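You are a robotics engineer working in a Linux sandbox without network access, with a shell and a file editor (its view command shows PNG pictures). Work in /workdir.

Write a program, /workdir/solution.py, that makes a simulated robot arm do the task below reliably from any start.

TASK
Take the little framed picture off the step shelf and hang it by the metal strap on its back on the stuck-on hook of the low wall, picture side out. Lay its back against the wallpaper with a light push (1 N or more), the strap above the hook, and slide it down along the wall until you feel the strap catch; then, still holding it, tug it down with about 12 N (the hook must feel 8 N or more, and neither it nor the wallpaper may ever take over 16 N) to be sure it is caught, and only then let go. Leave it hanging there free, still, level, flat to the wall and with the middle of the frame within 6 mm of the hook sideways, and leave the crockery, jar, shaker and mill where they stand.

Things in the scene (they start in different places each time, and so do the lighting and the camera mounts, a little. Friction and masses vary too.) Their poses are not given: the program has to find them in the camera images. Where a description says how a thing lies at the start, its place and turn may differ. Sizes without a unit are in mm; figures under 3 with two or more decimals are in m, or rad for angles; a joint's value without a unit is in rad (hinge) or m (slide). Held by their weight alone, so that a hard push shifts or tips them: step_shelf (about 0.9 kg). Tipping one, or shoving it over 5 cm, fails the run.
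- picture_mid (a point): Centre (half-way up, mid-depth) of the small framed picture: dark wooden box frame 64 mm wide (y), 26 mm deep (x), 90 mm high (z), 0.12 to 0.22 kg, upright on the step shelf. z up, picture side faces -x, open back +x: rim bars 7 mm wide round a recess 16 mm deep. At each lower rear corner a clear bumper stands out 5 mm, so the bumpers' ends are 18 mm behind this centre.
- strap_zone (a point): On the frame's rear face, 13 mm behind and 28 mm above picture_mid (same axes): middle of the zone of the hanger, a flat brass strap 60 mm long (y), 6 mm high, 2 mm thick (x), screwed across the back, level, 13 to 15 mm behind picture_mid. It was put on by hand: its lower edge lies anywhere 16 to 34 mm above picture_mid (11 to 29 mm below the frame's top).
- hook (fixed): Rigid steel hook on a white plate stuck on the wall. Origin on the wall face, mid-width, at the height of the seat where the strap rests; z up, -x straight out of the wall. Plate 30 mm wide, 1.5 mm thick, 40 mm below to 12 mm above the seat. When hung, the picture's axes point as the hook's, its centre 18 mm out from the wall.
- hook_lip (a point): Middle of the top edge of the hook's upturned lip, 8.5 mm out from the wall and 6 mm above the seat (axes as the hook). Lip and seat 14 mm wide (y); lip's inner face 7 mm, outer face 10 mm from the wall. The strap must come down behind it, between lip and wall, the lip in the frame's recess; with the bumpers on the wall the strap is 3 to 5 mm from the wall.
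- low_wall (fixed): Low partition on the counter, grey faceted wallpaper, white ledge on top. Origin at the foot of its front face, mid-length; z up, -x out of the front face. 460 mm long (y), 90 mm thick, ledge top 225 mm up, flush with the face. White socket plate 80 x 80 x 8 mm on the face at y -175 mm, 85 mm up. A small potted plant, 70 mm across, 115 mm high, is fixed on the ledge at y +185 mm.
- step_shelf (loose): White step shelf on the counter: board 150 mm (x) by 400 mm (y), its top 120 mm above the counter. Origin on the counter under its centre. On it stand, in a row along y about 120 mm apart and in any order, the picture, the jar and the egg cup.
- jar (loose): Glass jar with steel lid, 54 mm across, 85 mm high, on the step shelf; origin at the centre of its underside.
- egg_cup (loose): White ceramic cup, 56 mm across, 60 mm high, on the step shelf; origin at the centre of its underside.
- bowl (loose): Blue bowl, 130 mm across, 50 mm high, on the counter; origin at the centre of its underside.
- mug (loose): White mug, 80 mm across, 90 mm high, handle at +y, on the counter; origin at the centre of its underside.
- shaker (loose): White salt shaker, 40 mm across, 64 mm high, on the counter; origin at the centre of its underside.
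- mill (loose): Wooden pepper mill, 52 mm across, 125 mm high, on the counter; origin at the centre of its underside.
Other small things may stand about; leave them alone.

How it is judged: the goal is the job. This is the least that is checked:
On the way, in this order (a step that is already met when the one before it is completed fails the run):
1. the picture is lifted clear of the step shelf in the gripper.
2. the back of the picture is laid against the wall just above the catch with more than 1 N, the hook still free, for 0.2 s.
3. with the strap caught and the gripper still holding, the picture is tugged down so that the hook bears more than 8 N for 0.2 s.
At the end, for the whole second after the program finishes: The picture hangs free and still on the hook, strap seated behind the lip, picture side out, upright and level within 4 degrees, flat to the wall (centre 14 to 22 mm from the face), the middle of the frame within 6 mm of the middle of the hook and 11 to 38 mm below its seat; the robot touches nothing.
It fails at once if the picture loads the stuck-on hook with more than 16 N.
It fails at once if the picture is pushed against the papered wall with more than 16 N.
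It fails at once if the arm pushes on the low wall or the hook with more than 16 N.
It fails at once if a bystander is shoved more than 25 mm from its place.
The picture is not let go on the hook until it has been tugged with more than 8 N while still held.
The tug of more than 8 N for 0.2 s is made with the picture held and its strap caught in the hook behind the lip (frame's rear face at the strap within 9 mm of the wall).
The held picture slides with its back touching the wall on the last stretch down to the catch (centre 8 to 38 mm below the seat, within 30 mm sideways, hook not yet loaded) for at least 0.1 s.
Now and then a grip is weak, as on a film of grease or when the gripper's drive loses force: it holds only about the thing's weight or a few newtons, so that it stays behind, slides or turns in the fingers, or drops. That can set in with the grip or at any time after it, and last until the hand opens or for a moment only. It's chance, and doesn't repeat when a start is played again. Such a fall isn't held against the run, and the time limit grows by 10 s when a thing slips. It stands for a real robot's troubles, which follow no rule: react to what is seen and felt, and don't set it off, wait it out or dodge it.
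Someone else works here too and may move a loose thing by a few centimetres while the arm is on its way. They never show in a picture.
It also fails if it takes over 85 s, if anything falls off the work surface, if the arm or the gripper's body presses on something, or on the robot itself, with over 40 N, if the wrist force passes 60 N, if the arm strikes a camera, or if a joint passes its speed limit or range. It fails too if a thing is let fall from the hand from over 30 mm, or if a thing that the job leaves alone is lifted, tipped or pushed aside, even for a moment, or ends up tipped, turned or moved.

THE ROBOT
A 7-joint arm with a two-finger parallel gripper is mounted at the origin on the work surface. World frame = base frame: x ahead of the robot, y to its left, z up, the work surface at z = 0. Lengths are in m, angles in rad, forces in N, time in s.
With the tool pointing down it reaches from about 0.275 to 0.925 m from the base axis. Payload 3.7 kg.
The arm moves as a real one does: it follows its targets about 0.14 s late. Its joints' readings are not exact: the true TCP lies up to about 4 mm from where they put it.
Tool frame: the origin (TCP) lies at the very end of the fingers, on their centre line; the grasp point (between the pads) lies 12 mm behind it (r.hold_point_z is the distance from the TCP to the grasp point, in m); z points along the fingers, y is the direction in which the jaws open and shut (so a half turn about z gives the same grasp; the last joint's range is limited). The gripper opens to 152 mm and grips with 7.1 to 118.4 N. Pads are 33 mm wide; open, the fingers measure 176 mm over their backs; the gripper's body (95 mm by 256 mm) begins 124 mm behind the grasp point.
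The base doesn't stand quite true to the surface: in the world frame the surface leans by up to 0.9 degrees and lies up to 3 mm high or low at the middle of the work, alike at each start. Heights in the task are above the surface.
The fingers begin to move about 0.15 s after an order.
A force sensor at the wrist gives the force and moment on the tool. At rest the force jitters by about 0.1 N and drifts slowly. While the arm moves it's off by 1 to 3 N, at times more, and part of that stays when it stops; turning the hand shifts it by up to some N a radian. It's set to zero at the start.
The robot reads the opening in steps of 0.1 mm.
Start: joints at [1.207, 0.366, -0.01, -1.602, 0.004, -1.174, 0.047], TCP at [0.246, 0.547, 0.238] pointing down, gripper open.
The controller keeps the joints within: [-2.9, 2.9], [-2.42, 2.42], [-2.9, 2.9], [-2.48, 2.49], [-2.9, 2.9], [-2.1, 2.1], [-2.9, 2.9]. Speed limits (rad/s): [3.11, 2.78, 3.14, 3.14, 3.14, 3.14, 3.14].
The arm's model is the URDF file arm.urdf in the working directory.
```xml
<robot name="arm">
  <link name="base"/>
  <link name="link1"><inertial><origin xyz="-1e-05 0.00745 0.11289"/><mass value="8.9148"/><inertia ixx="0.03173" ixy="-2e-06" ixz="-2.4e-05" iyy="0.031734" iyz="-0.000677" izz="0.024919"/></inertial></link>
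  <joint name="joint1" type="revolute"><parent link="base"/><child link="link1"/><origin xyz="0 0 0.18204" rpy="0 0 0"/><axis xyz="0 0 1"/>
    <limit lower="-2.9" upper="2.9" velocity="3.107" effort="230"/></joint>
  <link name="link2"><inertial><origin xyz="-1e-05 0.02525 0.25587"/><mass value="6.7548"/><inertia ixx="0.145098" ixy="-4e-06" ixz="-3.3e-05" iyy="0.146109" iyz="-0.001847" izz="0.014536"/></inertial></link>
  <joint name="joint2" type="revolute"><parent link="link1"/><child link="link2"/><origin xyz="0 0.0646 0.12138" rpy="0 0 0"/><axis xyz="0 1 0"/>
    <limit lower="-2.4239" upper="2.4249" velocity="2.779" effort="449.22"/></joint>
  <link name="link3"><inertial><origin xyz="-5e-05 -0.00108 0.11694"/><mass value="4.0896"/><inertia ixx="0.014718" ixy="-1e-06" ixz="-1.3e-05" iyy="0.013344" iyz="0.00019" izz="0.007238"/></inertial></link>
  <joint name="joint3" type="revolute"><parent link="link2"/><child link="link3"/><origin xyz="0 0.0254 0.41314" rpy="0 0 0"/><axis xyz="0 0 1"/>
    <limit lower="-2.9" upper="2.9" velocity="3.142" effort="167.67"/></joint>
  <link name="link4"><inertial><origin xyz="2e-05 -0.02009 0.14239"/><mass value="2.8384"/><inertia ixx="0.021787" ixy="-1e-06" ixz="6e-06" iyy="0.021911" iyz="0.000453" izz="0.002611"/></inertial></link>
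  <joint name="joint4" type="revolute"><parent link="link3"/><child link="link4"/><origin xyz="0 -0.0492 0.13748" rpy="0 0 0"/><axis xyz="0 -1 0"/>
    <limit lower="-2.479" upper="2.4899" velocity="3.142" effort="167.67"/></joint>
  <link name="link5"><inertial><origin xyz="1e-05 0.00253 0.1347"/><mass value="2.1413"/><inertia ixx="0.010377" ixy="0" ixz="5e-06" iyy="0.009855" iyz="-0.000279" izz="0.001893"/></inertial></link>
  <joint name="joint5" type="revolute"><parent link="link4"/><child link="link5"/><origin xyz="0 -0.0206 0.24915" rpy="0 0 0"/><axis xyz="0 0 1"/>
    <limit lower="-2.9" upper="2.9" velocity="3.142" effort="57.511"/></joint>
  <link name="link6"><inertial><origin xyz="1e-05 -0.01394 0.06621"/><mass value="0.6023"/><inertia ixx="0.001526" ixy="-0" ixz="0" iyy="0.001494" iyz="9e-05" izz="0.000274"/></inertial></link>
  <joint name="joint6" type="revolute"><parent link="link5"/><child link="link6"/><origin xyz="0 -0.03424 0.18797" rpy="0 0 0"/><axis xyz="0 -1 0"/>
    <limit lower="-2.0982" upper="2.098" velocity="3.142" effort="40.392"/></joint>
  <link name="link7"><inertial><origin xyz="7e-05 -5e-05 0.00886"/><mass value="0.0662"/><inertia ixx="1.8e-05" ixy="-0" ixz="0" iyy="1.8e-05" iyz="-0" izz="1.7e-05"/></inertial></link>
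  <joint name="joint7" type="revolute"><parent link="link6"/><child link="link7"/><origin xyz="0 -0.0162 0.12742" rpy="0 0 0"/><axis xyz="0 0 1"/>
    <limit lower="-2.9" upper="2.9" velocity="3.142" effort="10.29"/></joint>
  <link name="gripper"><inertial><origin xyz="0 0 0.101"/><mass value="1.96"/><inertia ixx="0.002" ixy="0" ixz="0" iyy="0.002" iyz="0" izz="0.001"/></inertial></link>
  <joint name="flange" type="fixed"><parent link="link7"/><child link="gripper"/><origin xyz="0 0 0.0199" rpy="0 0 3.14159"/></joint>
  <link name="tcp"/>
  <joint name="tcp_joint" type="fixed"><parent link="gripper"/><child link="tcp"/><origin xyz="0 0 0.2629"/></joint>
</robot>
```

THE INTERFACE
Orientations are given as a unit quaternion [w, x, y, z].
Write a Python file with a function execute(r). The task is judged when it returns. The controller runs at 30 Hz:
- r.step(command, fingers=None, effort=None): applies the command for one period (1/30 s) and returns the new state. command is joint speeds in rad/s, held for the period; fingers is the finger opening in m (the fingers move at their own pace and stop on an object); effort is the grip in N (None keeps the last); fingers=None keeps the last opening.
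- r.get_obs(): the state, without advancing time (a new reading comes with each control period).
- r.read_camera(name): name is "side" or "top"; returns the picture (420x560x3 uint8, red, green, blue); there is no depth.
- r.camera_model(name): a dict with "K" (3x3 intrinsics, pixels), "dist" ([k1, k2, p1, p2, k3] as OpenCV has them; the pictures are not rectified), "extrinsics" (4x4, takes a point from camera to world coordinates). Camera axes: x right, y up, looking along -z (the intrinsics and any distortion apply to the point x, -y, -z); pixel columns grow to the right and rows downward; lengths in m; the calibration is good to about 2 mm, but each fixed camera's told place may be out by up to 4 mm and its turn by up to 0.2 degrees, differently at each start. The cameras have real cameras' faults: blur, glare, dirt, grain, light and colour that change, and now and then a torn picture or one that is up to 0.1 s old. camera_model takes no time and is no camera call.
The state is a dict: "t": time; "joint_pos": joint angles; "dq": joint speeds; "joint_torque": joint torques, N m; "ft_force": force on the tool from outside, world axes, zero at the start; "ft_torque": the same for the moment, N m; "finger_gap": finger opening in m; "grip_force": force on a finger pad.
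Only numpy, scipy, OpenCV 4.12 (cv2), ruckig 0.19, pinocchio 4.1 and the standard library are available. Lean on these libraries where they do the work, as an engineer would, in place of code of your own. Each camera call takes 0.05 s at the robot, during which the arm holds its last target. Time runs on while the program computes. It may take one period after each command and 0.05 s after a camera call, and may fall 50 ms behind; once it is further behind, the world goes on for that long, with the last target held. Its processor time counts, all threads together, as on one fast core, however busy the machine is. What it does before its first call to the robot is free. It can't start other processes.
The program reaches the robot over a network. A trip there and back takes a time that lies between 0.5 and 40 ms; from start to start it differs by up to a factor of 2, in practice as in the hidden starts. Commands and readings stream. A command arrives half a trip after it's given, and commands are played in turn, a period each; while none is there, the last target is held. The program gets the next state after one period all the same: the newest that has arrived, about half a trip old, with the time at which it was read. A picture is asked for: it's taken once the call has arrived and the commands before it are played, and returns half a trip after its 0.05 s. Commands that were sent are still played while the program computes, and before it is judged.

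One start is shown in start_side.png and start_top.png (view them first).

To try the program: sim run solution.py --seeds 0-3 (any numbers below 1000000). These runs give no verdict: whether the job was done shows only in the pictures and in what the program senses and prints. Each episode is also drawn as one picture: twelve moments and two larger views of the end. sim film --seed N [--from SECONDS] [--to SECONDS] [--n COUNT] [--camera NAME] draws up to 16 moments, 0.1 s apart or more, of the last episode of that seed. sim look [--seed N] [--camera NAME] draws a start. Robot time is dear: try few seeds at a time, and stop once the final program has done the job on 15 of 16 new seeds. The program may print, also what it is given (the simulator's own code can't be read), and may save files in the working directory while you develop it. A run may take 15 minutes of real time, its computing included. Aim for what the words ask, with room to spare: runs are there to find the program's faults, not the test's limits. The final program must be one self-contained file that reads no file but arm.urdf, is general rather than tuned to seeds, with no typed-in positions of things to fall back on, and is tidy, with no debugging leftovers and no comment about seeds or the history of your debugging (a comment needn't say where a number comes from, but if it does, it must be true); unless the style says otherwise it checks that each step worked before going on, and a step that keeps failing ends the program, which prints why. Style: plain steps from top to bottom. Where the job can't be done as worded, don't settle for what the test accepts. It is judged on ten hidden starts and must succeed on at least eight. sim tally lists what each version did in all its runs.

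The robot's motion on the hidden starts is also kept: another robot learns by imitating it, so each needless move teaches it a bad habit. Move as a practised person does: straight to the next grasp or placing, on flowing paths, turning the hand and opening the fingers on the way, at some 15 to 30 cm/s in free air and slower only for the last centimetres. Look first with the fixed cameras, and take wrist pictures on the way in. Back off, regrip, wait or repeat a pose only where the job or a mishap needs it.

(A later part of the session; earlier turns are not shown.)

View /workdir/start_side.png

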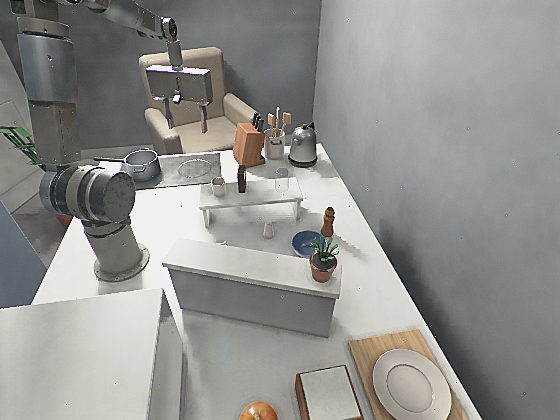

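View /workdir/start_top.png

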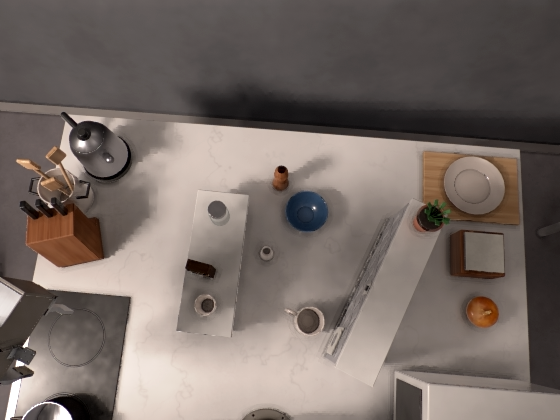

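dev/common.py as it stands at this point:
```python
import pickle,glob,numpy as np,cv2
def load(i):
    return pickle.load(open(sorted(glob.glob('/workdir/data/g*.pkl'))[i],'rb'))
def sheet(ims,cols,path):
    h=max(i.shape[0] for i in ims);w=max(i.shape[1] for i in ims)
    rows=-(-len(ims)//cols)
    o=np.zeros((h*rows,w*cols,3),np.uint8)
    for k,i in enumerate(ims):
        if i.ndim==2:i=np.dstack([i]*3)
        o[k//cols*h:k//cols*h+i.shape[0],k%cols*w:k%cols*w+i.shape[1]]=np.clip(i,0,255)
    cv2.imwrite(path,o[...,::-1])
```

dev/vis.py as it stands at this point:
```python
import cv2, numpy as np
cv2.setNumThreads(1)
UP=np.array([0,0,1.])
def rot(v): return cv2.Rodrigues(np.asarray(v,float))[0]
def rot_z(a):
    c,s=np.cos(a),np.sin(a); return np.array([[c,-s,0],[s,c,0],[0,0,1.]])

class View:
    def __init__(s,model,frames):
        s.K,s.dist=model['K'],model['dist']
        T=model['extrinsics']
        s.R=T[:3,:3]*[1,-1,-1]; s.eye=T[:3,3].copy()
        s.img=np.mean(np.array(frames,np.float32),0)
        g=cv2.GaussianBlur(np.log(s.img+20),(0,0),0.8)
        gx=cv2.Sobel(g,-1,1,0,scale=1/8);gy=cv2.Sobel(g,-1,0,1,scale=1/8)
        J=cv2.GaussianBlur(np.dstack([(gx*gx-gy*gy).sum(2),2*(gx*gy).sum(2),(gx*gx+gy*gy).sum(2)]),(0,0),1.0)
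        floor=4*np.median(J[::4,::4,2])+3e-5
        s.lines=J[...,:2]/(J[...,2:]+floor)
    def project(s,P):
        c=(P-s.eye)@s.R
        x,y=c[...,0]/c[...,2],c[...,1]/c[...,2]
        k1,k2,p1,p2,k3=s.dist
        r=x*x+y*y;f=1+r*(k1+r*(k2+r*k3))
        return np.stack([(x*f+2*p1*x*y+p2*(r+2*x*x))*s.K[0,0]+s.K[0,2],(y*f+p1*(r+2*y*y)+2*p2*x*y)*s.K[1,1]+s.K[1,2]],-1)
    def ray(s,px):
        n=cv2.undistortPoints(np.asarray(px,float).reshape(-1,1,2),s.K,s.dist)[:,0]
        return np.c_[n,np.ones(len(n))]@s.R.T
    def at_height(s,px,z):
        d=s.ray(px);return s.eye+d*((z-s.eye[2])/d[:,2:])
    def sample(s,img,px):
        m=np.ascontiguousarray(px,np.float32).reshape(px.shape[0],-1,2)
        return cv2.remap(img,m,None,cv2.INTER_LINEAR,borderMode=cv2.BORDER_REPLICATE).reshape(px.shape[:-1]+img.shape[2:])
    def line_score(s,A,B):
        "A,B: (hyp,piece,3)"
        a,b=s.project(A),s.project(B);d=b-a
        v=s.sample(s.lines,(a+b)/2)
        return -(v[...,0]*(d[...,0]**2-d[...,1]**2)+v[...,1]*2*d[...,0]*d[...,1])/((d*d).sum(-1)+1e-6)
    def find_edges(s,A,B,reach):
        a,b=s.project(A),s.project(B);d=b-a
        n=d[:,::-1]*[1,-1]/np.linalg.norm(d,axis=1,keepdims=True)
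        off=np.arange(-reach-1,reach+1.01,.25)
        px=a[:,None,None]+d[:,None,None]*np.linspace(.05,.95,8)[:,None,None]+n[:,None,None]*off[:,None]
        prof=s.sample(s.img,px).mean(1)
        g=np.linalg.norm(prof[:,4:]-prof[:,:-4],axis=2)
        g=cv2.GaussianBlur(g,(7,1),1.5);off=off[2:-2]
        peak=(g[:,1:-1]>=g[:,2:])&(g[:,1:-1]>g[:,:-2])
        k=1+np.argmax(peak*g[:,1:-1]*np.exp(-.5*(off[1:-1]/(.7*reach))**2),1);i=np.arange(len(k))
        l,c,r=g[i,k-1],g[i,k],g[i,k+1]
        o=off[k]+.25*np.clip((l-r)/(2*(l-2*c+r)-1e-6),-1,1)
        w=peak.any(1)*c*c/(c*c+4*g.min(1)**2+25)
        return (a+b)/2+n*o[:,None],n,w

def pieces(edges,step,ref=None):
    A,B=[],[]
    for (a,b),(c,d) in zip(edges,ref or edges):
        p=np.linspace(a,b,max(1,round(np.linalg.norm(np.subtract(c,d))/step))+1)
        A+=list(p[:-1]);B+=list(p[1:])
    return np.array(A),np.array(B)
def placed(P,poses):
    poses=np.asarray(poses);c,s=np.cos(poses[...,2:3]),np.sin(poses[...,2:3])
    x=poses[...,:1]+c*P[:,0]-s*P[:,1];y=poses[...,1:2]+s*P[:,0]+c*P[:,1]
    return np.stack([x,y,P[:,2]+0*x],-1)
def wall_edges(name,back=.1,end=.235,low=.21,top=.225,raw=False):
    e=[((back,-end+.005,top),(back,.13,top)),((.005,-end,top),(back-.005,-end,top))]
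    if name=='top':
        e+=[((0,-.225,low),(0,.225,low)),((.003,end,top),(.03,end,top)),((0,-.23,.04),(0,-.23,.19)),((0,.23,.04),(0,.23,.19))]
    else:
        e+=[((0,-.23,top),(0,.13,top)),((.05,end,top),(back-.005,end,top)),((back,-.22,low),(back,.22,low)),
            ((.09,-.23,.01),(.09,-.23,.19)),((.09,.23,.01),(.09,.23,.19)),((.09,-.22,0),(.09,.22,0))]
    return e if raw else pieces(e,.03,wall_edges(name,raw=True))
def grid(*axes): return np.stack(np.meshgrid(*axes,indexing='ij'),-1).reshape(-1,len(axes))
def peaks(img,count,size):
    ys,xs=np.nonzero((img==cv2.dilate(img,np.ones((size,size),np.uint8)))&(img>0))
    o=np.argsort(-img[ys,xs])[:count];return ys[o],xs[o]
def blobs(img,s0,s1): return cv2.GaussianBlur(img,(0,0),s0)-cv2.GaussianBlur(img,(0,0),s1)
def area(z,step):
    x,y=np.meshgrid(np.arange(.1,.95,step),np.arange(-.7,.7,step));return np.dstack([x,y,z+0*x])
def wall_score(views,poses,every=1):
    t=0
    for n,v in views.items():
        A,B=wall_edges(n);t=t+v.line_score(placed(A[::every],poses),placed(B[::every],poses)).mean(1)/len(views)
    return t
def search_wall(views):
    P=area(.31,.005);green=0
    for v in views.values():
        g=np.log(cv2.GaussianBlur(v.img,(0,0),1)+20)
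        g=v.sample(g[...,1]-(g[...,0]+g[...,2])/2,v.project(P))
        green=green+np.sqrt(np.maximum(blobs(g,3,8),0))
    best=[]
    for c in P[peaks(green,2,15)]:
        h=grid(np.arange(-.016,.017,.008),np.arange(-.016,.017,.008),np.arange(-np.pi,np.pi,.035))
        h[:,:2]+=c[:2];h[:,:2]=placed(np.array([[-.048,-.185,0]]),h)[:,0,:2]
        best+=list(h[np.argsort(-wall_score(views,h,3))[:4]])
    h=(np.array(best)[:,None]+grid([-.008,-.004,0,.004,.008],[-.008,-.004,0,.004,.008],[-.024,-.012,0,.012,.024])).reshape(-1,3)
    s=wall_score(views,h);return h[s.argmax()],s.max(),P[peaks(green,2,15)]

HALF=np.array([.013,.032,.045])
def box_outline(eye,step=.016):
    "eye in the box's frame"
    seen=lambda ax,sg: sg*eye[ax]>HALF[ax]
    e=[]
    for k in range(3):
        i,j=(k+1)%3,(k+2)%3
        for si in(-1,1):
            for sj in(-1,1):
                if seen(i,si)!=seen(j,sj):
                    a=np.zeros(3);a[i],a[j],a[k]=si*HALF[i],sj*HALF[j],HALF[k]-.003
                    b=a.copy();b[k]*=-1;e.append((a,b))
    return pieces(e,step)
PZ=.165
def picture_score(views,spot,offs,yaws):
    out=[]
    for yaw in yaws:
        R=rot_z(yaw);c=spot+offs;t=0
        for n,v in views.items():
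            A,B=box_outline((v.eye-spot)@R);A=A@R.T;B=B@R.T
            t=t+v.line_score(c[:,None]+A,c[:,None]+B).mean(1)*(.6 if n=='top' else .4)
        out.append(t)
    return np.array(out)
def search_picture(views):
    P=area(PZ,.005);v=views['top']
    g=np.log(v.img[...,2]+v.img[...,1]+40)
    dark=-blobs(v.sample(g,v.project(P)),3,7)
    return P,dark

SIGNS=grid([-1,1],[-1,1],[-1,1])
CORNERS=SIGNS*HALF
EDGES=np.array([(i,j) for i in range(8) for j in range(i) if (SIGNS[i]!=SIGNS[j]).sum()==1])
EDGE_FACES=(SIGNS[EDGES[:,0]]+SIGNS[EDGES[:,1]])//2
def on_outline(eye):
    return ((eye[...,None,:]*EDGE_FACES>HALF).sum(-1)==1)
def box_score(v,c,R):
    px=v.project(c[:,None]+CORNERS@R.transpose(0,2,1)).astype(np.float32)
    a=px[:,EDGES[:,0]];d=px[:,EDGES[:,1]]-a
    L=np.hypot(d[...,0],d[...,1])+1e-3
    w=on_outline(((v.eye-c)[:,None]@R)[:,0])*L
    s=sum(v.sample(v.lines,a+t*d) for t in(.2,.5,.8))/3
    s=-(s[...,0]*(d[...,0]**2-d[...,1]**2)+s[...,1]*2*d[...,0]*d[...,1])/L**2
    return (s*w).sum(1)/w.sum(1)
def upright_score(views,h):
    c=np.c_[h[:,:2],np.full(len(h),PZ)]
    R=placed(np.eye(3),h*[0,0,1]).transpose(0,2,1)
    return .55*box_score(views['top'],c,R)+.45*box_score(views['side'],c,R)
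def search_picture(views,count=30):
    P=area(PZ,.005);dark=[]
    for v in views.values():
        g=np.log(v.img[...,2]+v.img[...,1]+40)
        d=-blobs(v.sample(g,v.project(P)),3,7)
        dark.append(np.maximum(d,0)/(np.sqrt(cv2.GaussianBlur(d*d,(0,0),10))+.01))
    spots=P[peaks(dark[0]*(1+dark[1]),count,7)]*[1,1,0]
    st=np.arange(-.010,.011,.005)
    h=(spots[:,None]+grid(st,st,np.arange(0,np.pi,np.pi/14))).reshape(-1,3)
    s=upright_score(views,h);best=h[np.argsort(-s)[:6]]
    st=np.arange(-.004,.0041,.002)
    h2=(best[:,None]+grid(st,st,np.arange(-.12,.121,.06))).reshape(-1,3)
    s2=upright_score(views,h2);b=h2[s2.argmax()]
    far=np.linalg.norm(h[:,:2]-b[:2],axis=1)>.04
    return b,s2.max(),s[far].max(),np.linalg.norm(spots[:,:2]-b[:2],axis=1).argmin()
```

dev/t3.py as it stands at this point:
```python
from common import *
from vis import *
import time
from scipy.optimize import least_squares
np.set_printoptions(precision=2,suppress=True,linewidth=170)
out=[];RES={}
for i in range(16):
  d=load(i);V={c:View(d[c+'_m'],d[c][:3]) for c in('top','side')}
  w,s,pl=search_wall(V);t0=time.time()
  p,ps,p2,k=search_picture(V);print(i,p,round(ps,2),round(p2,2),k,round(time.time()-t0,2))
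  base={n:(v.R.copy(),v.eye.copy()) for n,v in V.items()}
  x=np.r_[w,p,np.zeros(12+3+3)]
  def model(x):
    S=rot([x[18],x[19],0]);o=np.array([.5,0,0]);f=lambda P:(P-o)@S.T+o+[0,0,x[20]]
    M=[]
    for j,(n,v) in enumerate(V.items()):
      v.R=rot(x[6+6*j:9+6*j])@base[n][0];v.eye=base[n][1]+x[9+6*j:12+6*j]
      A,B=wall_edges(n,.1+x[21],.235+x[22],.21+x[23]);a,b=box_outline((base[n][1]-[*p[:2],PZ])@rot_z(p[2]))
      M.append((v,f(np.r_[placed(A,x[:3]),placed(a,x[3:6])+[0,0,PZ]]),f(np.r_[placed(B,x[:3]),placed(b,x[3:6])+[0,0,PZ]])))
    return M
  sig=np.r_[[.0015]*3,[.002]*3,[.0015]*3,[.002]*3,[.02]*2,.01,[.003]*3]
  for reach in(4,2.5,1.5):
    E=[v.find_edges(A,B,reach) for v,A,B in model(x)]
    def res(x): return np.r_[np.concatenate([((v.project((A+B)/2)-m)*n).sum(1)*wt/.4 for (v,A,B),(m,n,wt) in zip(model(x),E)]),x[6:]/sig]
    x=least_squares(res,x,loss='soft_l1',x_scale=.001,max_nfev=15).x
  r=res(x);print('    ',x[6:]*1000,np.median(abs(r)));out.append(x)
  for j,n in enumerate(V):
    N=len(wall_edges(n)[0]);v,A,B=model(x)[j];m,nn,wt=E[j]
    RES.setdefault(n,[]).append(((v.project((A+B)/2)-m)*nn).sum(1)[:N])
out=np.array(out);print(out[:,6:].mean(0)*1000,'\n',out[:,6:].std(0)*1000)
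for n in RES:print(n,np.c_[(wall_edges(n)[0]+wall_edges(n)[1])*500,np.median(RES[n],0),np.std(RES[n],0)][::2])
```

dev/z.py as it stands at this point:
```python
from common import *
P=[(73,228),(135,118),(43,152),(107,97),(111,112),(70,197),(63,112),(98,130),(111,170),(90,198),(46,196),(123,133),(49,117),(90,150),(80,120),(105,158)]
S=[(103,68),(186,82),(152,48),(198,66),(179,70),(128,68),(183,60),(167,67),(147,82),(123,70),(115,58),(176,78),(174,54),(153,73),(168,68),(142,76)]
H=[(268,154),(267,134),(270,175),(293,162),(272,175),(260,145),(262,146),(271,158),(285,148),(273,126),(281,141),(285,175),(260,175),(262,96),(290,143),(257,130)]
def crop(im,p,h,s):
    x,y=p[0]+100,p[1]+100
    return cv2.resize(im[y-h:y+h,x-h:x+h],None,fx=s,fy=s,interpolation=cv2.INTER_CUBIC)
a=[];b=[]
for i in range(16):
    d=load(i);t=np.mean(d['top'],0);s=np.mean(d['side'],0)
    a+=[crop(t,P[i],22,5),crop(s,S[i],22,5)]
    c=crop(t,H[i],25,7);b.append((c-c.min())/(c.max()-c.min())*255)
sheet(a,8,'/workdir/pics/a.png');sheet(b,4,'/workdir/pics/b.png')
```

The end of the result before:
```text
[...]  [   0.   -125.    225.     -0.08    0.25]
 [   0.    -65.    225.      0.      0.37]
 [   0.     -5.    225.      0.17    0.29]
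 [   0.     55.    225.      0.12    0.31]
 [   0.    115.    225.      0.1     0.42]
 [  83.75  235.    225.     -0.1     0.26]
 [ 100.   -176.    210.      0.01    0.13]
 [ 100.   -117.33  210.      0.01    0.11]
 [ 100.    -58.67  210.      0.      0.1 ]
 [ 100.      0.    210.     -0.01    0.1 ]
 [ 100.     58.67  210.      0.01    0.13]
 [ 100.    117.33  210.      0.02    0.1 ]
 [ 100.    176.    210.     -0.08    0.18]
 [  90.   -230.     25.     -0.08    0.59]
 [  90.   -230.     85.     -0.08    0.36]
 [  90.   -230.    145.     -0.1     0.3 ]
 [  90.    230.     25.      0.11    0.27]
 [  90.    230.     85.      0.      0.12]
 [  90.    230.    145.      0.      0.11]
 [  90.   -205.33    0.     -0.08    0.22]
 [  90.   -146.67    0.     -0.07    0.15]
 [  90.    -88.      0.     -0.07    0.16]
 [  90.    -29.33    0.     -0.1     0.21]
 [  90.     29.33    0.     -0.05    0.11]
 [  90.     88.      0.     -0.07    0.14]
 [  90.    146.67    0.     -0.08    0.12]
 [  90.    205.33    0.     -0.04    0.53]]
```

```bash
cd /workdir/dev; sed -i 's/back=.1,end=.235,low=.21/back=.098,end=.236,low=.205/' vis.py; sed -i 's/\.1+x\[21\],.235+x\[22\],.21+x\[23\]/.098+x[21],.236+x[22],.205+x[23]/; s/,\[.003\]\*3\]/,[.0005]*3]/; /^for n in RES/d' t3.py; python t3.py | grep -v "^[0-9]"
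```

```text
     [-0.13  0.48  0.66 -0.98  0.12  0.73 -0.08 -0.29 -1.41  0.98 -0.12 -0.51 -1.36 -2.49 -5.46 -0.05  0.02  0.15] 0.16252497516585657
     [-1.19 -0.8   0.05  0.84 -1.19  1.14  0.33  0.53  0.29 -0.84  1.19 -0.81  2.45 -4.69 -7.47  0.   -0.    0.4 ] 0.3026137496869059
     [ 0.48  0.08  0.78 -0.36  1.63  0.1  -0.16  0.02 -0.99  0.36 -1.63  0.05 -0.03 -8.17 -4.08 -0.29 -0.15  0.28] 0.24735912561375703
     [ 0.13 -0.44  2.3   1.16  0.11 -0.28  0.06  0.25 -0.88 -1.16 -0.11  0.4   5.59 -6.17 -2.93 -0.79  0.01  0.04] 0.2949854929718161
     [ 0.89 -0.17  0.21  0.2   1.93 -0.48 -0.1   0.13 -0.09 -0.2  -1.93  0.73 -2.75 -2.46 -6.58 -0.33  0.09  0.14] 0.27037461103678107
     [ 0.21 -0.32  1.78  0.19  0.3   2.5  -1.    0.26 -1.46 -0.19 -0.3  -1.89  0.27 -8.1  -5.43 -0.01  0.14  0.4 ] 0.2563332638336032
     [ 1.54 -0.17 -0.71  0.73  1.92  0.32 -0.96  0.04  1.37 -0.73 -1.91 -0.12 -2.98 -6.94 -5.86 -0.29  0.07  0.06] 0.3011164740628894
     [ 0.61  0.13  0.58 -0.3   1.47  0.6  -0.51 -0.07 -0.71  0.3  -1.47 -0.41 -3.64 -5.63 -5.02 -0.14  0.2   0.17] 0.31813640190034065
     [-0.13  0.09  0.46 -0.17  0.2   0.5   0.06 -0.05 -0.55  0.17 -0.2  -0.27 -3.58 -5.93 -6.43 -0.01 -0.05 -0.02] 0.24320212599647112
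     [ 0.21  1.01  1.47 -0.91  0.46  0.34 -0.17 -0.73 -4.63  0.9  -0.46 -0.14 -1.56 -3.43 -5.54  1.01 -0.22 -0.07] 0.30940006425891325
     [ 0.54  0.02  1.93  0.13  1.7   0.81 -0.6  -0.05 -1.56 -0.13 -1.7  -0.72  1.61 -4.54 -1.81 -0.22 -0.04  0.03] 0.21379061372288755
     [ 0.   -1.03 -0.17  1.12  0.02  1.26 -0.53  0.67  0.72 -1.12 -0.02 -1.19  0.63 -4.32 -1.24  0.24  0.06  0.14] 0.23773386458329465
     [ 0.36  0.19  2.73 -0.33  1.38  1.69 -0.64 -0.15 -5.36  0.33 -1.38 -1.22 -4.48 -2.65 -7.98 -0.08  0.01  0.15] 0.2894891689470861
     [ 0.3   1.    0.   -1.37  0.19  0.52 -0.44 -0.62 -0.59  1.37 -0.19 -0.37 -1.44 -3.86 -3.6  -0.32  0.1   0.3 ] 0.20547527661630316
     [ 0.03 -0.02  0.72  0.59 -0.38 -0.15  0.05 -0.09 -0.39 -0.59  0.39  0.35 -1.03 -4.76 -5.59 -0.01  0.12  0.06] 0.24508769980650408
     [ 0.06  0.   -0.   -0.33  0.87  0.41  0.04  0.06 -0.13  0.33 -0.87 -0.18 -2.26 -3.41 -6.74  0.08 -0.09  0.16] 0.22254883814113474
[ 0.24  0.    0.8   0.01  0.67  0.63 -0.29 -0.01 -1.02 -0.01 -0.67 -0.39 -0.91 -4.85 -5.11 -0.08  0.02  0.15] 
 [0.55 0.52 0.94 0.72 0.89 0.73 0.38 0.35 1.69 0.72 0.89 0.64 2.53 1.79 1.86 0.36 0.11 0.13]
```

```bash
cd /workdir/dev; cat > t4.py <<'E'
exec(open('t3.py').read().replace("print(","(lambda *a:0)(").replace("out.append(x)","out.append(x);hk(i,V,x)").replace("out=[];","""
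ims=[];fs=[]
def hk(i,V,x):
  S=rot([x[18],x[19],0]);o=np.array([.5,0,0]);f=lambda P:(P-o)@S.T+o+[0,0,x[20]]
  v=V['top'];G=grid([-.0045],np.arange(-.13,.13,.001),np.arange(.08,.23,.002))
  g=np.log(v.img.mean(2)+20);d=-blobs(g,.9,2.5)
  px=v.project(f(placed(G,x[:3])));s=v.sample(d,px[None])[0];k=s.argmax()
  far=np.abs(G[:,1]-G[k,1])>.02
  e=(v.eye-[*x[:2],0])@rot_z(x[2])
  print(i,G[k]*1000,s[k].round(3),s[far].max().round(3),np.degrees(np.arctan2(-e[:2],e[2]-.16)))
  ims.append(cv2.resize(v.sample(v.img,px[None]).reshape(260,-1,3).transpose(1,0,2)[::-1,::-1],None,fx=1.5,fy=3))
  for n,v in V.items():
    for sg in(-1,1):
      G=grid([sg*.013],np.arange(-.032,.0321,.001),np.arange(.045,-.0451,-.001))
      e=(v.eye-[*x[3:5],PZ])@rot_z(x[5])
      if e[0]*sg>0:
        im=v.sample(v.img,v.project(f(placed(G,x[3:6])+[0,0,PZ]))[None]).reshape(65,91,3).transpose(1,0,2)
        im=cv2.resize(im/im.max()*255,None,fx=2,fy=2);cv2.putText(im,'%d %+.2f'%(i,e[0]/np.linalg.norm(e)),(2,178),0,.5,(0,255,0));fs.append(im)
out=[];"""))
sheet(ims,4,'/workdir/pics/a.png');sheet(fs,8,'/workdir/pics/b.png')
E
python t4.py
```

View /workdir/pics/a.png

View /workdir/pics/b.png

```text
0 [ -4.5  38.  196. ] 0.41 0.098 [ 9.37 12.01]
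1 [ -4.5  -6.  194. ] 0.358 0.123 [12.15 14.18]
2 [ -4.5  21.  188. ] 0.487 0.126 [11.58  9.94]
3 [ -4.5 -10.  198. ] 0.454 0.107 [11.64 16.25]
4 [ -4.5  -5.  196. ] 0.41 0.118 [12.19  7.54]
5 [ -4.5 -11.  196. ] 0.365 0.115 [10.2  15.64]
6 [ -4.5  12.  192. ] 0.373 0.095 [ 9.64 12.76]
7 [ -4.5  33.  182. ] 0.504 0.099 [ 8.68 12.43]
8 [ -4.5  -9.  190. ] 0.328 0.108 [15.58 11.74]
9 [ -4.5  35.  202. ] 0.27 0.018 [12.5  13.81]
10 [ -4.5 -34.  192. ] 0.398 0.111 [12.25 15.59]
11 [ -4.5  36.  188. ] 0.248 0.034 [11.02  8.71]
12 [ -4.5 -26.  198. ] 0.331 0.085 [10.5  11.23]
13 [ -4.5  39.  190. ] 0.377 0.08 [ 7.63 17.24]
14 [ -4.5   3.  198. ] 0.364 0.115 [16.55 10.78]
15 [ -4.5 -34.  196. ] 0.359 0.076 [ 6.45 17.78]
```

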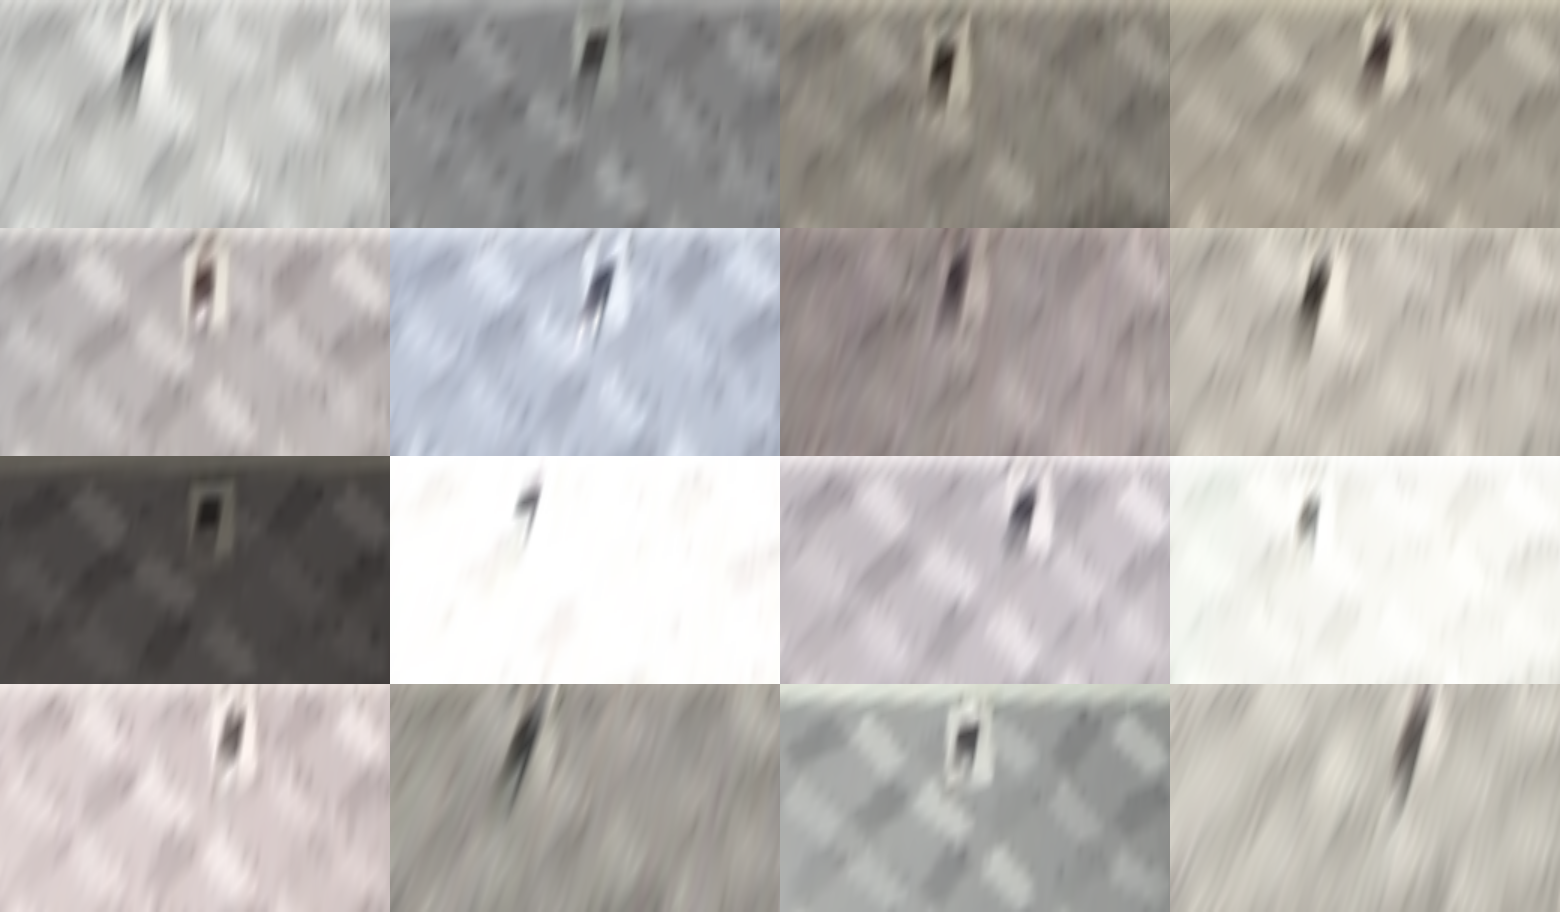

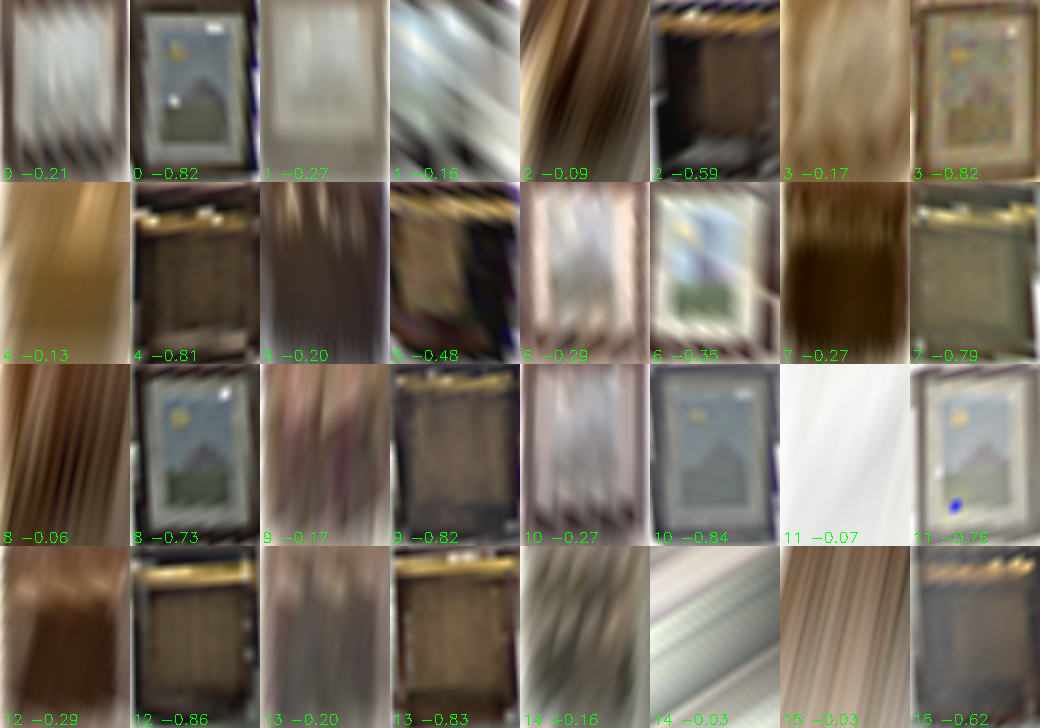

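```bash
cd /workdir; cat > dev/p1.py <<'E'
"""Hang the framed picture from the step shelf on the hook of the low wall.

Everything is worked out in the counter's frame (z = 0 on the counter).
An upright pose is (x, y, yaw); a hand pose is (x, y, z, yaw) of the middle
of the picture as it sits, or will sit, between the fingers.
"""
import cv2
import numpy as np
import pinocchio as pin
from scipy.optimize import least_squares

cv2.setNumThreads(1)

DT = 1 / 30
UP = np.array([0.0, 0.0, 1.0])
# Lean and height of the counter in the base frame, measured with the two cameras.
COUNTER = pin.SE3(pin.exp3(np.array([-0.001, -0.005, 0.0])), np.array([0.0, 0.0, -0.0065]))

HALF = np.array([0.013, 0.032, 0.045])  # half depth, width and height of the frame
BUMPER = 0.018                          # the frame's middle to the bumpers' ends
ON_SHELF = 0.120 + HALF[2]              # height of the frame's middle on the shelf
LEDGE = 0.225


class Failed(Exception):
    """A step that could not be made to work."""


# ---------------------------------------------------------------- geometry

def rot_z(angle):
    return pin.exp3(angle * UP)


def wrap(angle, period=2 * np.pi):
    return (angle + period / 2) % period - period / 2


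def grid(*axes):
    return np.stack(np.meshgrid(*axes, indexing="ij"), -1).reshape(-1, len(axes))


def span(half, count):
    return np.linspace(-half, half, count)


def placed(points, poses):
    """Points of a thing, put at one or many upright poses."""
    c, s = np.cos(poses[..., 2:3]), np.sin(poses[..., 2:3])
    x = poses[..., 0:1] + c * points[:, 0] - s * points[:, 1]
    y = poses[..., 1:2] + s * points[:, 0] + c * points[:, 1]
    return np.stack([x, y, np.broadcast_to(points[:, 2], x.shape)], -1)


def pieces(edges, length):
    """Cut straight edges into short pieces; returns their first and last points."""
    cuts = [np.linspace(a, b, max(1, round(np.linalg.norm(np.subtract(a, b)) / length)) + 1)
            for a, b in edges]
    return np.vstack([c[:-1] for c in cuts]), np.vstack([c[1:] for c in cuts])


def wall_edges():
    """The edges of the low wall that each camera sees, in the wall's frame."""
    back, end, under = 0.098, 0.236, 0.205  # the ledge overhangs at the back and the ends
    both = [((back, -0.23, LEDGE), (back, 0.13, LEDGE)), ((0.005, -end, LEDGE), (0.093, -end, LEDGE))]
    top = [((0, -0.225, under), (0, 0.225, under)), ((0.003, end, LEDGE), (0.03, end, LEDGE)),
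           ((0, -0.23, 0.04), (0, -0.23, 0.19)), ((0, 0.23, 0.04), (0, 0.23, 0.19))]
    side = [((0, -0.23, LEDGE), (0, 0.13, LEDGE)), ((0.05, end, LEDGE), (0.093, end, LEDGE)),
            ((back, -0.22, under), (back, 0.22, under)), ((0.09, -0.22, 0), (0.09, 0.22, 0)),
            ((0.09, -0.23, 0.01), (0.09, -0.23, 0.19)), ((0.09, 0.23, 0.01), (0.09, 0.23, 0.19))]
    return {"top": pieces(both + top, 0.03), "side": pieces(both + side, 0.03)}


WALL_EDGES = wall_edges()
SIGNS = grid([-1, 1], [-1, 1], [-1, 1])
CORNERS = SIGNS * HALF
EDGES = np.array([(i, j) for i in range(8) for j in range(i) if (SIGNS[i] != SIGNS[j]).sum() == 1])
EDGE_FACES = (SIGNS[EDGES[:, 0]] + SIGNS[EDGES[:, 1]]) // 2


def on_outline(eye):
    """Which of the frame's edges bound it as seen from eye (given in the frame's axes)."""
    return (eye[..., None, :] * EDGE_FACES > HALF).sum(-1) == 1


def outline(eye):
    a, b = CORNERS[EDGES[on_outline(eye)]].transpose(1, 0, 2)
    inset = 0.003 * (b - a) / np.linalg.norm(b - a, axis=1, keepdims=True)
    return pieces(list(zip(a + inset, b - inset)), 0.016)


# ------------------------------------------------------------------ vision

def blobs(image, inner, outer):
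    return cv2.GaussianBlur(image, (0, 0), inner) - cv2.GaussianBlur(image, (0, 0), outer)


def peaks(image, count, size):
    rows, cols = np.nonzero((image == cv2.dilate(image, np.ones((size, size), np.uint8))) & (image > 0))
    order = np.argsort(-image[rows, cols])[:count]
    return rows[order], cols[order]


def sample(image, pixels):
    flat = np.ascontiguousarray(pixels, np.float32).reshape(len(pixels), -1, 2)
    values = cv2.remap(image, flat, None, cv2.INTER_LINEAR, borderMode=cv2.BORDER_REPLICATE)
    return values.reshape(pixels.shape[:-1] + image.shape[2:])


class Camera:
    """A fixed camera with its latest picture."""

    def __init__(self, r, name):
        self.r, self.name = r, name
        model = r.camera_model(name)
        self.K, self.dist = model["K"], model["dist"]
        told = COUNTER.inverse().homogeneous @ model["extrinsics"]
        self.told_axes, self.told_eye = told[:3, :3] * [1, -1, -1], told[:3, 3]
        self.correct(np.zeros(6))

    def correct(self, error):
        self.axes, self.eye = pin.exp3(error[:3]) @ self.told_axes, self.told_eye + error[3:]

    def shoot(self, count=1):
        self.image = np.mean([self.r.read_camera(self.name) for _ in range(count)], 0, np.float32)
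        self.log = cv2.log(self.image + 20)
        # Direction of the edges as a doubled angle, at about unit length wherever an edge is clear.
        smooth = cv2.GaussianBlur(self.log, (0, 0), 0.8)
        gx, gy = cv2.Sobel(smooth, -1, 1, 0, scale=1 / 8), cv2.Sobel(smooth, -1, 0, 1, scale=1 / 8)
        xx, yy, xy = (cv2.GaussianBlur(cv2.transform(g, np.ones((1, 3))), (0, 0), 1.0)
                      for g in (gx * gx, gy * gy, gx * gy))
        strength = xx + yy + 4 * np.median((xx + yy)[::4, ::4]) + 3e-5
        self.lines = cv2.merge([(yy - xx) / strength, -2 * xy / strength])

    def project(self, points):
        local = (points - self.eye) @ self.axes
        x, y = local[..., 0] / local[..., 2], local[..., 1] / local[..., 2]
        k1, k2, p1, p2, k3 = self.dist
        rr = x * x + y * y
        radial = 1 + rr * (k1 + rr * (k2 + rr * k3))
        u = x * radial + 2 * p1 * x * y + p2 * (rr + 2 * x * x)
        v = y * radial + 2 * p2 * x * y + p1 * (rr + 2 * y * y)
        return np.stack([u * self.K[0, 0] + self.K[0, 2], v * self.K[1, 1] + self.K[1, 2]], -1)

    def agreement(self, pixels, directions):
        """1 where the picture has an edge along the given direction, 0 where it has none."""
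        seen, dx, dy = sample(self.lines, pixels), directions[..., 0], directions[..., 1]
        return (seen[..., 0] * (dx * dx - dy * dy) + seen[..., 1] * 2 * dx * dy) / (dx * dx + dy * dy + 1e-6)

    def frame_score(self, centres, turns):
        """How well the frame's outline matches, for many poses."""
        corners = self.project(centres[:, None] + CORNERS @ turns.transpose(0, 2, 1)).astype(np.float32)
        start = corners[:, EDGES[:, 0]]
        along = corners[:, EDGES[:, 1]] - start
        weight = on_outline(((self.eye - centres)[:, None] @ turns)[:, 0]) * np.linalg.norm(along, axis=2)
        score = sum(self.agreement(start + t * along, along) for t in (0.2, 0.5, 0.8)) / 3
        return (score * weight).sum(1) / weight.sum(1)

    def find_edges(self, first, last, reach):
        """The real edge next to each piece, up to reach pixels off: pixel, normal and weight."""
        a, b = self.project(first), self.project(last)
        normal = (b - a)[:, ::-1] * [1, -1] / np.linalg.norm(b - a, axis=1, keepdims=True)
        across = np.arange(-reach - 1, reach + 1.01, 0.25)
        strip = np.linspace(a, b, 10, axis=1)[:, 1:-1, None] + normal[:, None, None] * across[:, None]
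        profile = sample(self.image, strip).mean(1)
        slope = cv2.GaussianBlur(np.linalg.norm(profile[:, 4:] - profile[:, :-4], axis=2), (7, 1), 1.5)
        left, mid, right, across = slope[:, :-2], slope[:, 1:-1], slope[:, 2:], across[3:-3]
        peak = (mid >= right) & (mid > left)
        best = np.arange(len(a)), np.argmax(peak * mid * np.exp(-(across / reach) ** 2), 1)
        left, mid, right = left[best], mid[best], right[best]
        offset = across[best[1]] + 0.25 * np.clip((left - right) / (2 * (left - 2 * mid + right) - 1e-6), -1, 1)
        weight = peak.any(1) * mid ** 2 / (mid ** 2 + 4 * slope.min(1) ** 2 + 25)
        return (a + b) / 2 + normal * offset[:, None], normal, weight


def fit_edges(model, start, spread, reaches):
    """Adjust the numbers of model(x) -> [(camera, first, last)] until its edges lie on the real ones."""
    x = start
    for reach in reaches:
        found = [camera.find_edges(first, last, reach) for camera, first, last in model(x)]

        def misfit(x):
            gaps = [((camera.project((first + last) / 2) - pixel) * normal).sum(1) * weight / 0.4
                    for (camera, first, last), (pixel, normal, weight) in zip(model(x), found)]
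            return np.concatenate(gaps + [(x - start) / spread])

        x = least_squares(misfit, x, loss="soft_l1", x_scale=spread, max_nfev=4).x
    return x


def work_area(height):
    x, y = np.meshgrid(np.arange(0.1, 0.95, 0.005), np.arange(-0.7, 0.7, 0.005))
    return np.dstack([x, y, np.full_like(x, height)])


def wall_score(cameras, poses, every=1):
    total = 0
    for camera in cameras:
        a, b = (camera.project(placed(p[::every], poses)) for p in WALL_EDGES[camera.name])
        total = total + camera.agreement((a + b) / 2, b - a).mean(1)
    return total / len(cameras)


def search_wall(cameras):
    """Find the plant's leaves, then swing the wall round them until its edges match."""
    area, green = work_area(LEDGE + 0.085), 0
    for camera in cameras:
        tint = sample(cv2.transform(camera.log, np.array([[-0.5, 1, -0.5]])), camera.project(area))
        green = green + np.sqrt(np.maximum(blobs(tint, 3, 8), 0))
    rough = []
    for plant in area[peaks(green, 3, 15)]:
        poses = grid(span(0.016, 5), span(0.016, 5), span(np.pi, 181)) + plant * [1, 1, 0]
        poses[:, :2] = placed(np.array([[-0.048, -0.185, 0]]), poses)[:, 0, :2]
        rough += list(poses[np.argsort(-wall_score(cameras, poses, 3))[:4]])
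    poses = (np.array(rough)[:, None] + grid(span(0.008, 5), span(0.008, 5), span(0.024, 5))).reshape(-1, 3)
    score = wall_score(cameras, poses)
    return poses[score.argmax()], score.max()


def standing_score(cameras, poses):
    centres = poses * [1, 1, 0] + ON_SHELF * UP
    turns = placed(np.eye(3), poses * [0, 0, 1]).transpose(0, 2, 1)
    return np.mean([camera.frame_score(centres, turns) for camera in cameras], 0)


def best_standing(cameras, poses):
    rough = poses[np.argsort(-standing_score(cameras, poses))[:6]]
    poses = (rough[:, None] + grid(span(0.004, 5), span(0.004, 5), span(0.12, 5))).reshape(-1, 3)
    score = standing_score(cameras, poses)
    return poses[score.argmax()], score.max()


def search_picture(cameras):
    """Try the frame's outline on every dark spot at the height of the shelf."""
    area, dark = work_area(ON_SHELF), []
    for camera in cameras:
        spots = -blobs(sample(camera.log[..., 1:].mean(2), camera.project(area)), 3, 7)
        dark.append(np.maximum(spots, 0) / (np.sqrt(cv2.GaussianBlur(spots ** 2, (0, 0), 10)) + 0.01))
    spots = area[peaks(dark[0] * (1 + dark[1]), 40, 7)] * [1, 1, 0]
    tries = grid(span(0.01, 5), span(0.01, 5), np.arange(14) * np.pi / 14)
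    return best_standing(cameras, (spots[:, None] + tries).reshape(-1, 3))


def standing_outline(camera, pose):
    middle = pose * [1, 1, 0] + ON_SHELF * UP
    return [p + ON_SHELF * UP for p in outline((camera.eye - middle) @ rot_z(pose[2]))]


def fit_scene(cameras, wall, picture):
    """Refine both poses, and with them the errors in the cameras' told mounts."""
    outlines = [standing_outline(camera, picture) for camera in cameras]

    def model(x):
        edges = []
        for camera, error, frame in zip(cameras, x[6:].reshape(2, 6), outlines):
            camera.correct(error)
            edges.append((camera, *(np.vstack([placed(w, x[:3]), placed(f, x[3:6])])
                                    for w, f in zip(WALL_EDGES[camera.name], frame))))
        return edges

    spread = np.r_[[0.02, 0.02, 0.1] * 2, ([0.0015] * 3 + [0.002] * 3) * 2]
    x = fit_edges(model, np.r_[wall, picture, np.zeros(12)], spread, (4, 2.5, 1.5))
    model(x)
    return x[:3], x[3:6]


def find_hook(top, wall):
    """The hook's seat is the one small dark spot on the wallpaper. Returns its origin and how it stands out."""
    face = grid([-0.0045], span(0.12, 481), np.arange(0.1, LEDGE - 0.012, 0.001))
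    dark = sample(-blobs(top.log.mean(2), 0.9, 2.5), top.project(placed(face, wall)).reshape(481, -1, 2)).ravel()
    near = np.abs(face[:, 1] - face[dark.argmax(), 1]) < 0.02
    spot = np.average(face, 0, near * np.maximum(dark - 0.5 * dark.max(), 0))
    return spot * [0, 1, 1], dark.max() / dark[~near].max()
E
cat > dev/fake.py <<'E'
from common import *
class Fake:
    def __init__(s,d): s.d=d;s.k={'top':0,'side':0}
    def camera_model(s,n): return s.d[n+'_m']
    def read_camera(s,n):
        s.k[n]+=1;return s.d[n][(s.k[n]-1)%len(s.d[n])]
E
cat > dev/t5.py <<'E'
from fake import *
from p1 import *
import time
np.set_printoptions(precision=3,suppress=True,linewidth=170)
for i in range(16):
  r=Fake(load(i));C=[Camera(r,n) for n in('top','side')];T=[time.process_time()]
  for c in C:c.shoot(3)
  T+=[time.process_time()];w,ws=search_wall(C);T+=[time.process_time()];p,ps=search_picture(C);T+=[time.process_time()];w,p=fit_scene(C,w,p);T+=[time.process_time()]
  h,hs=find_hook(C[0],w);T+=[time.process_time()]
  print(i,w,round(ws,2),p,round(ps,2),h*1000,round(hs,1),np.diff(T))
  for c in C:
    e=(c.eye-[*p[:2],ON_SHELF])@rot_z(p[2]);sg=np.sign(e[0])
    def m(x,y,z): return sample(c.log,c.project(placed(grid(x,y,z),p)+ON_SHELF*UP)[None])[0]
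    X=[sg*.013]
    sky=m(X,span(.014,7),np.linspace(-.005,.026,8)).mean(0)
    topf=m(span(.006,3),span(.024,7),[.045]).mean(0)
    rim=m(X,[-.029,.029],span(.03,9)).mean(0);mat=m(X,[-.021,.021],span(.03,9)).mean(0)
    band=np.array([m([sg*.014],span(.02,9),[z]).mean(0) for z in np.arange(.019,.038,.003)]);low=m(X,span(.02,9),np.linspace(-.015,.01,6)).mean(0)
    b=lambda v:v[...,2]-v[...,0]
    print('     %s %+.2f'%(c.name,e[0]/np.linalg.norm(e)),np.array([b(sky)-b(topf),b(sky)-b(rim),(mat-rim).mean(),b(band).min()-b(low),(low-band)[:,:2].mean(1).min()]))
E
cd dev; python t5.py
```

```text
0 [ 0.48  -0.235 -1.971] 0.87 [0.339 0.261 1.307] 0.93 [ -0.     33.654 193.89 ] 4.3 [0.044 0.055 0.056 0.033 0.008]
     top -0.21 [ 0.505  0.187  0.533 -0.015 -0.135]
     side -0.80 [ 0.264  0.01   0.612 -0.069 -0.269]
1 [ 0.563 -0.246 -1.705] 0.8 [ 0.631  0.114 -0.051] 0.84 [ -0.     -4.34  193.068] 3.0 [0.018 0.055 0.059 0.037 0.008]
     top -0.26 [ 0.257  0.1    0.184  0.009 -0.115]
     side -0.15 [ 0.291  0.042 -0.053  0.02  -0.096]
2 [ 0.426 -0.234 -1.943] 0.78 [0.562 0.362 2.238] 0.77 [ -0.     20.53  186.589] 3.9 [0.015 0.052 0.062 0.045 0.008]
     top -0.09 [-0.137 -0.283 -0.421  0.002 -0.418]
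     side -0.59 [-0.281 -0.188 -0.396 -0.302 -0.834]
3 [ 0.538 -0.318 -1.949] 0.72 [0.675 0.212 1.533] 0.85 [ -0.    -10.352 196.055] 4.3 [0.019 0.055 0.06  0.046 0.007]
     top -0.18 [ 0.383  0.113 -0.015 -0.006 -0.088]
     side -0.82 [ 0.074  0.285  0.405 -0.036 -0.11 ]
4 [ 0.43  -0.234 -1.808] 0.82 [0.62  0.202 1.621] 0.81 [ -0.     -6.043 195.554] 3.5 [0.017 0.055 0.061 0.039 0.007]
     top -0.13 [-0.186 -0.344 -0.287  0.071 -0.237]
     side -0.80 [-0.174 -0.162  0.082 -0.194 -0.563]
5 [ 0.558 -0.243 -1.892] 0.83 [0.432 0.293 0.563] 0.86 [ -0.    -11.06  192.352] 3.2 [0.018 0.056 0.062 0.05  0.008]
     top -0.19 [-0.037 -0.212 -0.351 -0.05  -0.338]
     side -0.48 [-0.016 -0.089 -0.074 -0.277 -0.806]
6 [ 0.541 -0.232 -1.864] 0.74 [0.64  0.302 0.22 ] 0.73 [ -0.     12.169 197.08 ] 3.9 [0.018 0.055 0.061 0.04  0.008]
     top -0.28 [ 0.448  0.187  0.51   0.009 -0.207]
     side -0.35 [ 0.31   0.215  0.215 -0.05  -0.195]
7 [ 0.489 -0.212 -1.905] 0.83 [0.567 0.227 1.045] 0.88 [ -0.     33.192 187.293] 5.1 [0.018 0.055 0.062 0.052 0.007]
     top -0.26 [-0.307 -0.356 -0.52   0.168 -0.496]
     side -0.79 [-0.085  0.004  0.08  -0.141 -0.371]
8 [ 0.52  -0.302 -1.752] 0.86 [0.493 0.167 1.954] 0.84 [ -0.     -9.931 192.393] 3.1 [0.018 0.054 0.061 0.043 0.007]
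     top -0.06 [ 0.31  -0.07  -0.298 -0.028 -0.139]
     side -0.73 [ 0.206  0.234  0.709 -0.114 -0.277]
9 [ 0.551 -0.263 -1.75 ] 0.67 [0.416 0.232 1.646] 0.83 [ -0.     34.497 198.145] 16.2 [0.016 0.054 0.061 0.029 0.007]
     top -0.17 [ 0.186 -0.106 -0.326 -0.109  0.183]
     side -0.83 [-0.035 -0.201  0.441 -0.167 -0.218]
10 [ 0.56  -0.315 -1.926] 0.82 [0.384 0.332 1.466] 0.89 [ -0.   -29.86 181.71] 3.6 [0.017 0.052 0.059 0.025 0.006]
     top -0.27 [ 0.304  0.098  0.252 -0.012 -0.149]
     side -0.84 [ 0.113  0.026  0.434 -0.067 -0.133]
11 [ 0.402 -0.244 -1.953] 0.71 [0.569 0.161 1.758] 0.77 [ -0.     37.95  184.568] 7.0 [0.013 0.042 0.049 0.031 0.008]
     top -0.08 [ 0.031  0.004 -0.028 -0.005 -0.044]
     side -0.77 [ 0.073  0.125  0.344 -0.08  -0.128]
12 [ 0.473 -0.229 -1.922] 0.83 [0.642 0.333 1.478] 0.83 [ -0.    -25.888 195.571] 3.9 [0.017 0.05  0.059 0.028 0.007]
     top -0.27 [-0.238 -0.444 -0.512 -0.118 -0.075]
     side -0.85 [-0.118 -0.21   0.227 -0.187 -0.733]
13 [ 0.631 -0.224 -1.898] 0.79 [0.528 0.238 1.477] 0.83 [ -0.     40.483 192.339] 4.7 [0.016 0.053 0.059 0.042 0.007]
     top -0.20 [ 0.112 -0.026 -0.313 -0.105 -0.306]
     side -0.83 [-0.204 -0.113  0.142 -0.185 -0.505]
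14 [ 0.507 -0.329 -1.727] 0.88 [0.594 0.255 2.921] 0.74 [ -0.      3.917 193.813] 3.2 [0.016 0.055 0.06  0.051 0.007]
     top +0.16 [ 0.009 -0.104 -0.426 -0.042 -0.081]
     side -0.04 [ 0.088  0.015 -0.019 -0.009 -0.448]
15 [ 0.607 -0.215 -1.965] 0.84 [0.49  0.205 2.146] 0.83 [ -0.    -34.349 199.477] 5.4 [0.015 0.049 0.058 0.028 0.007]
     top -0.05 [ 0.126 -0.018  0.073 -0.011 -0.114]
     side -0.65 [ 0.061 -0.039  0.049 -0.265 -0.387]
```

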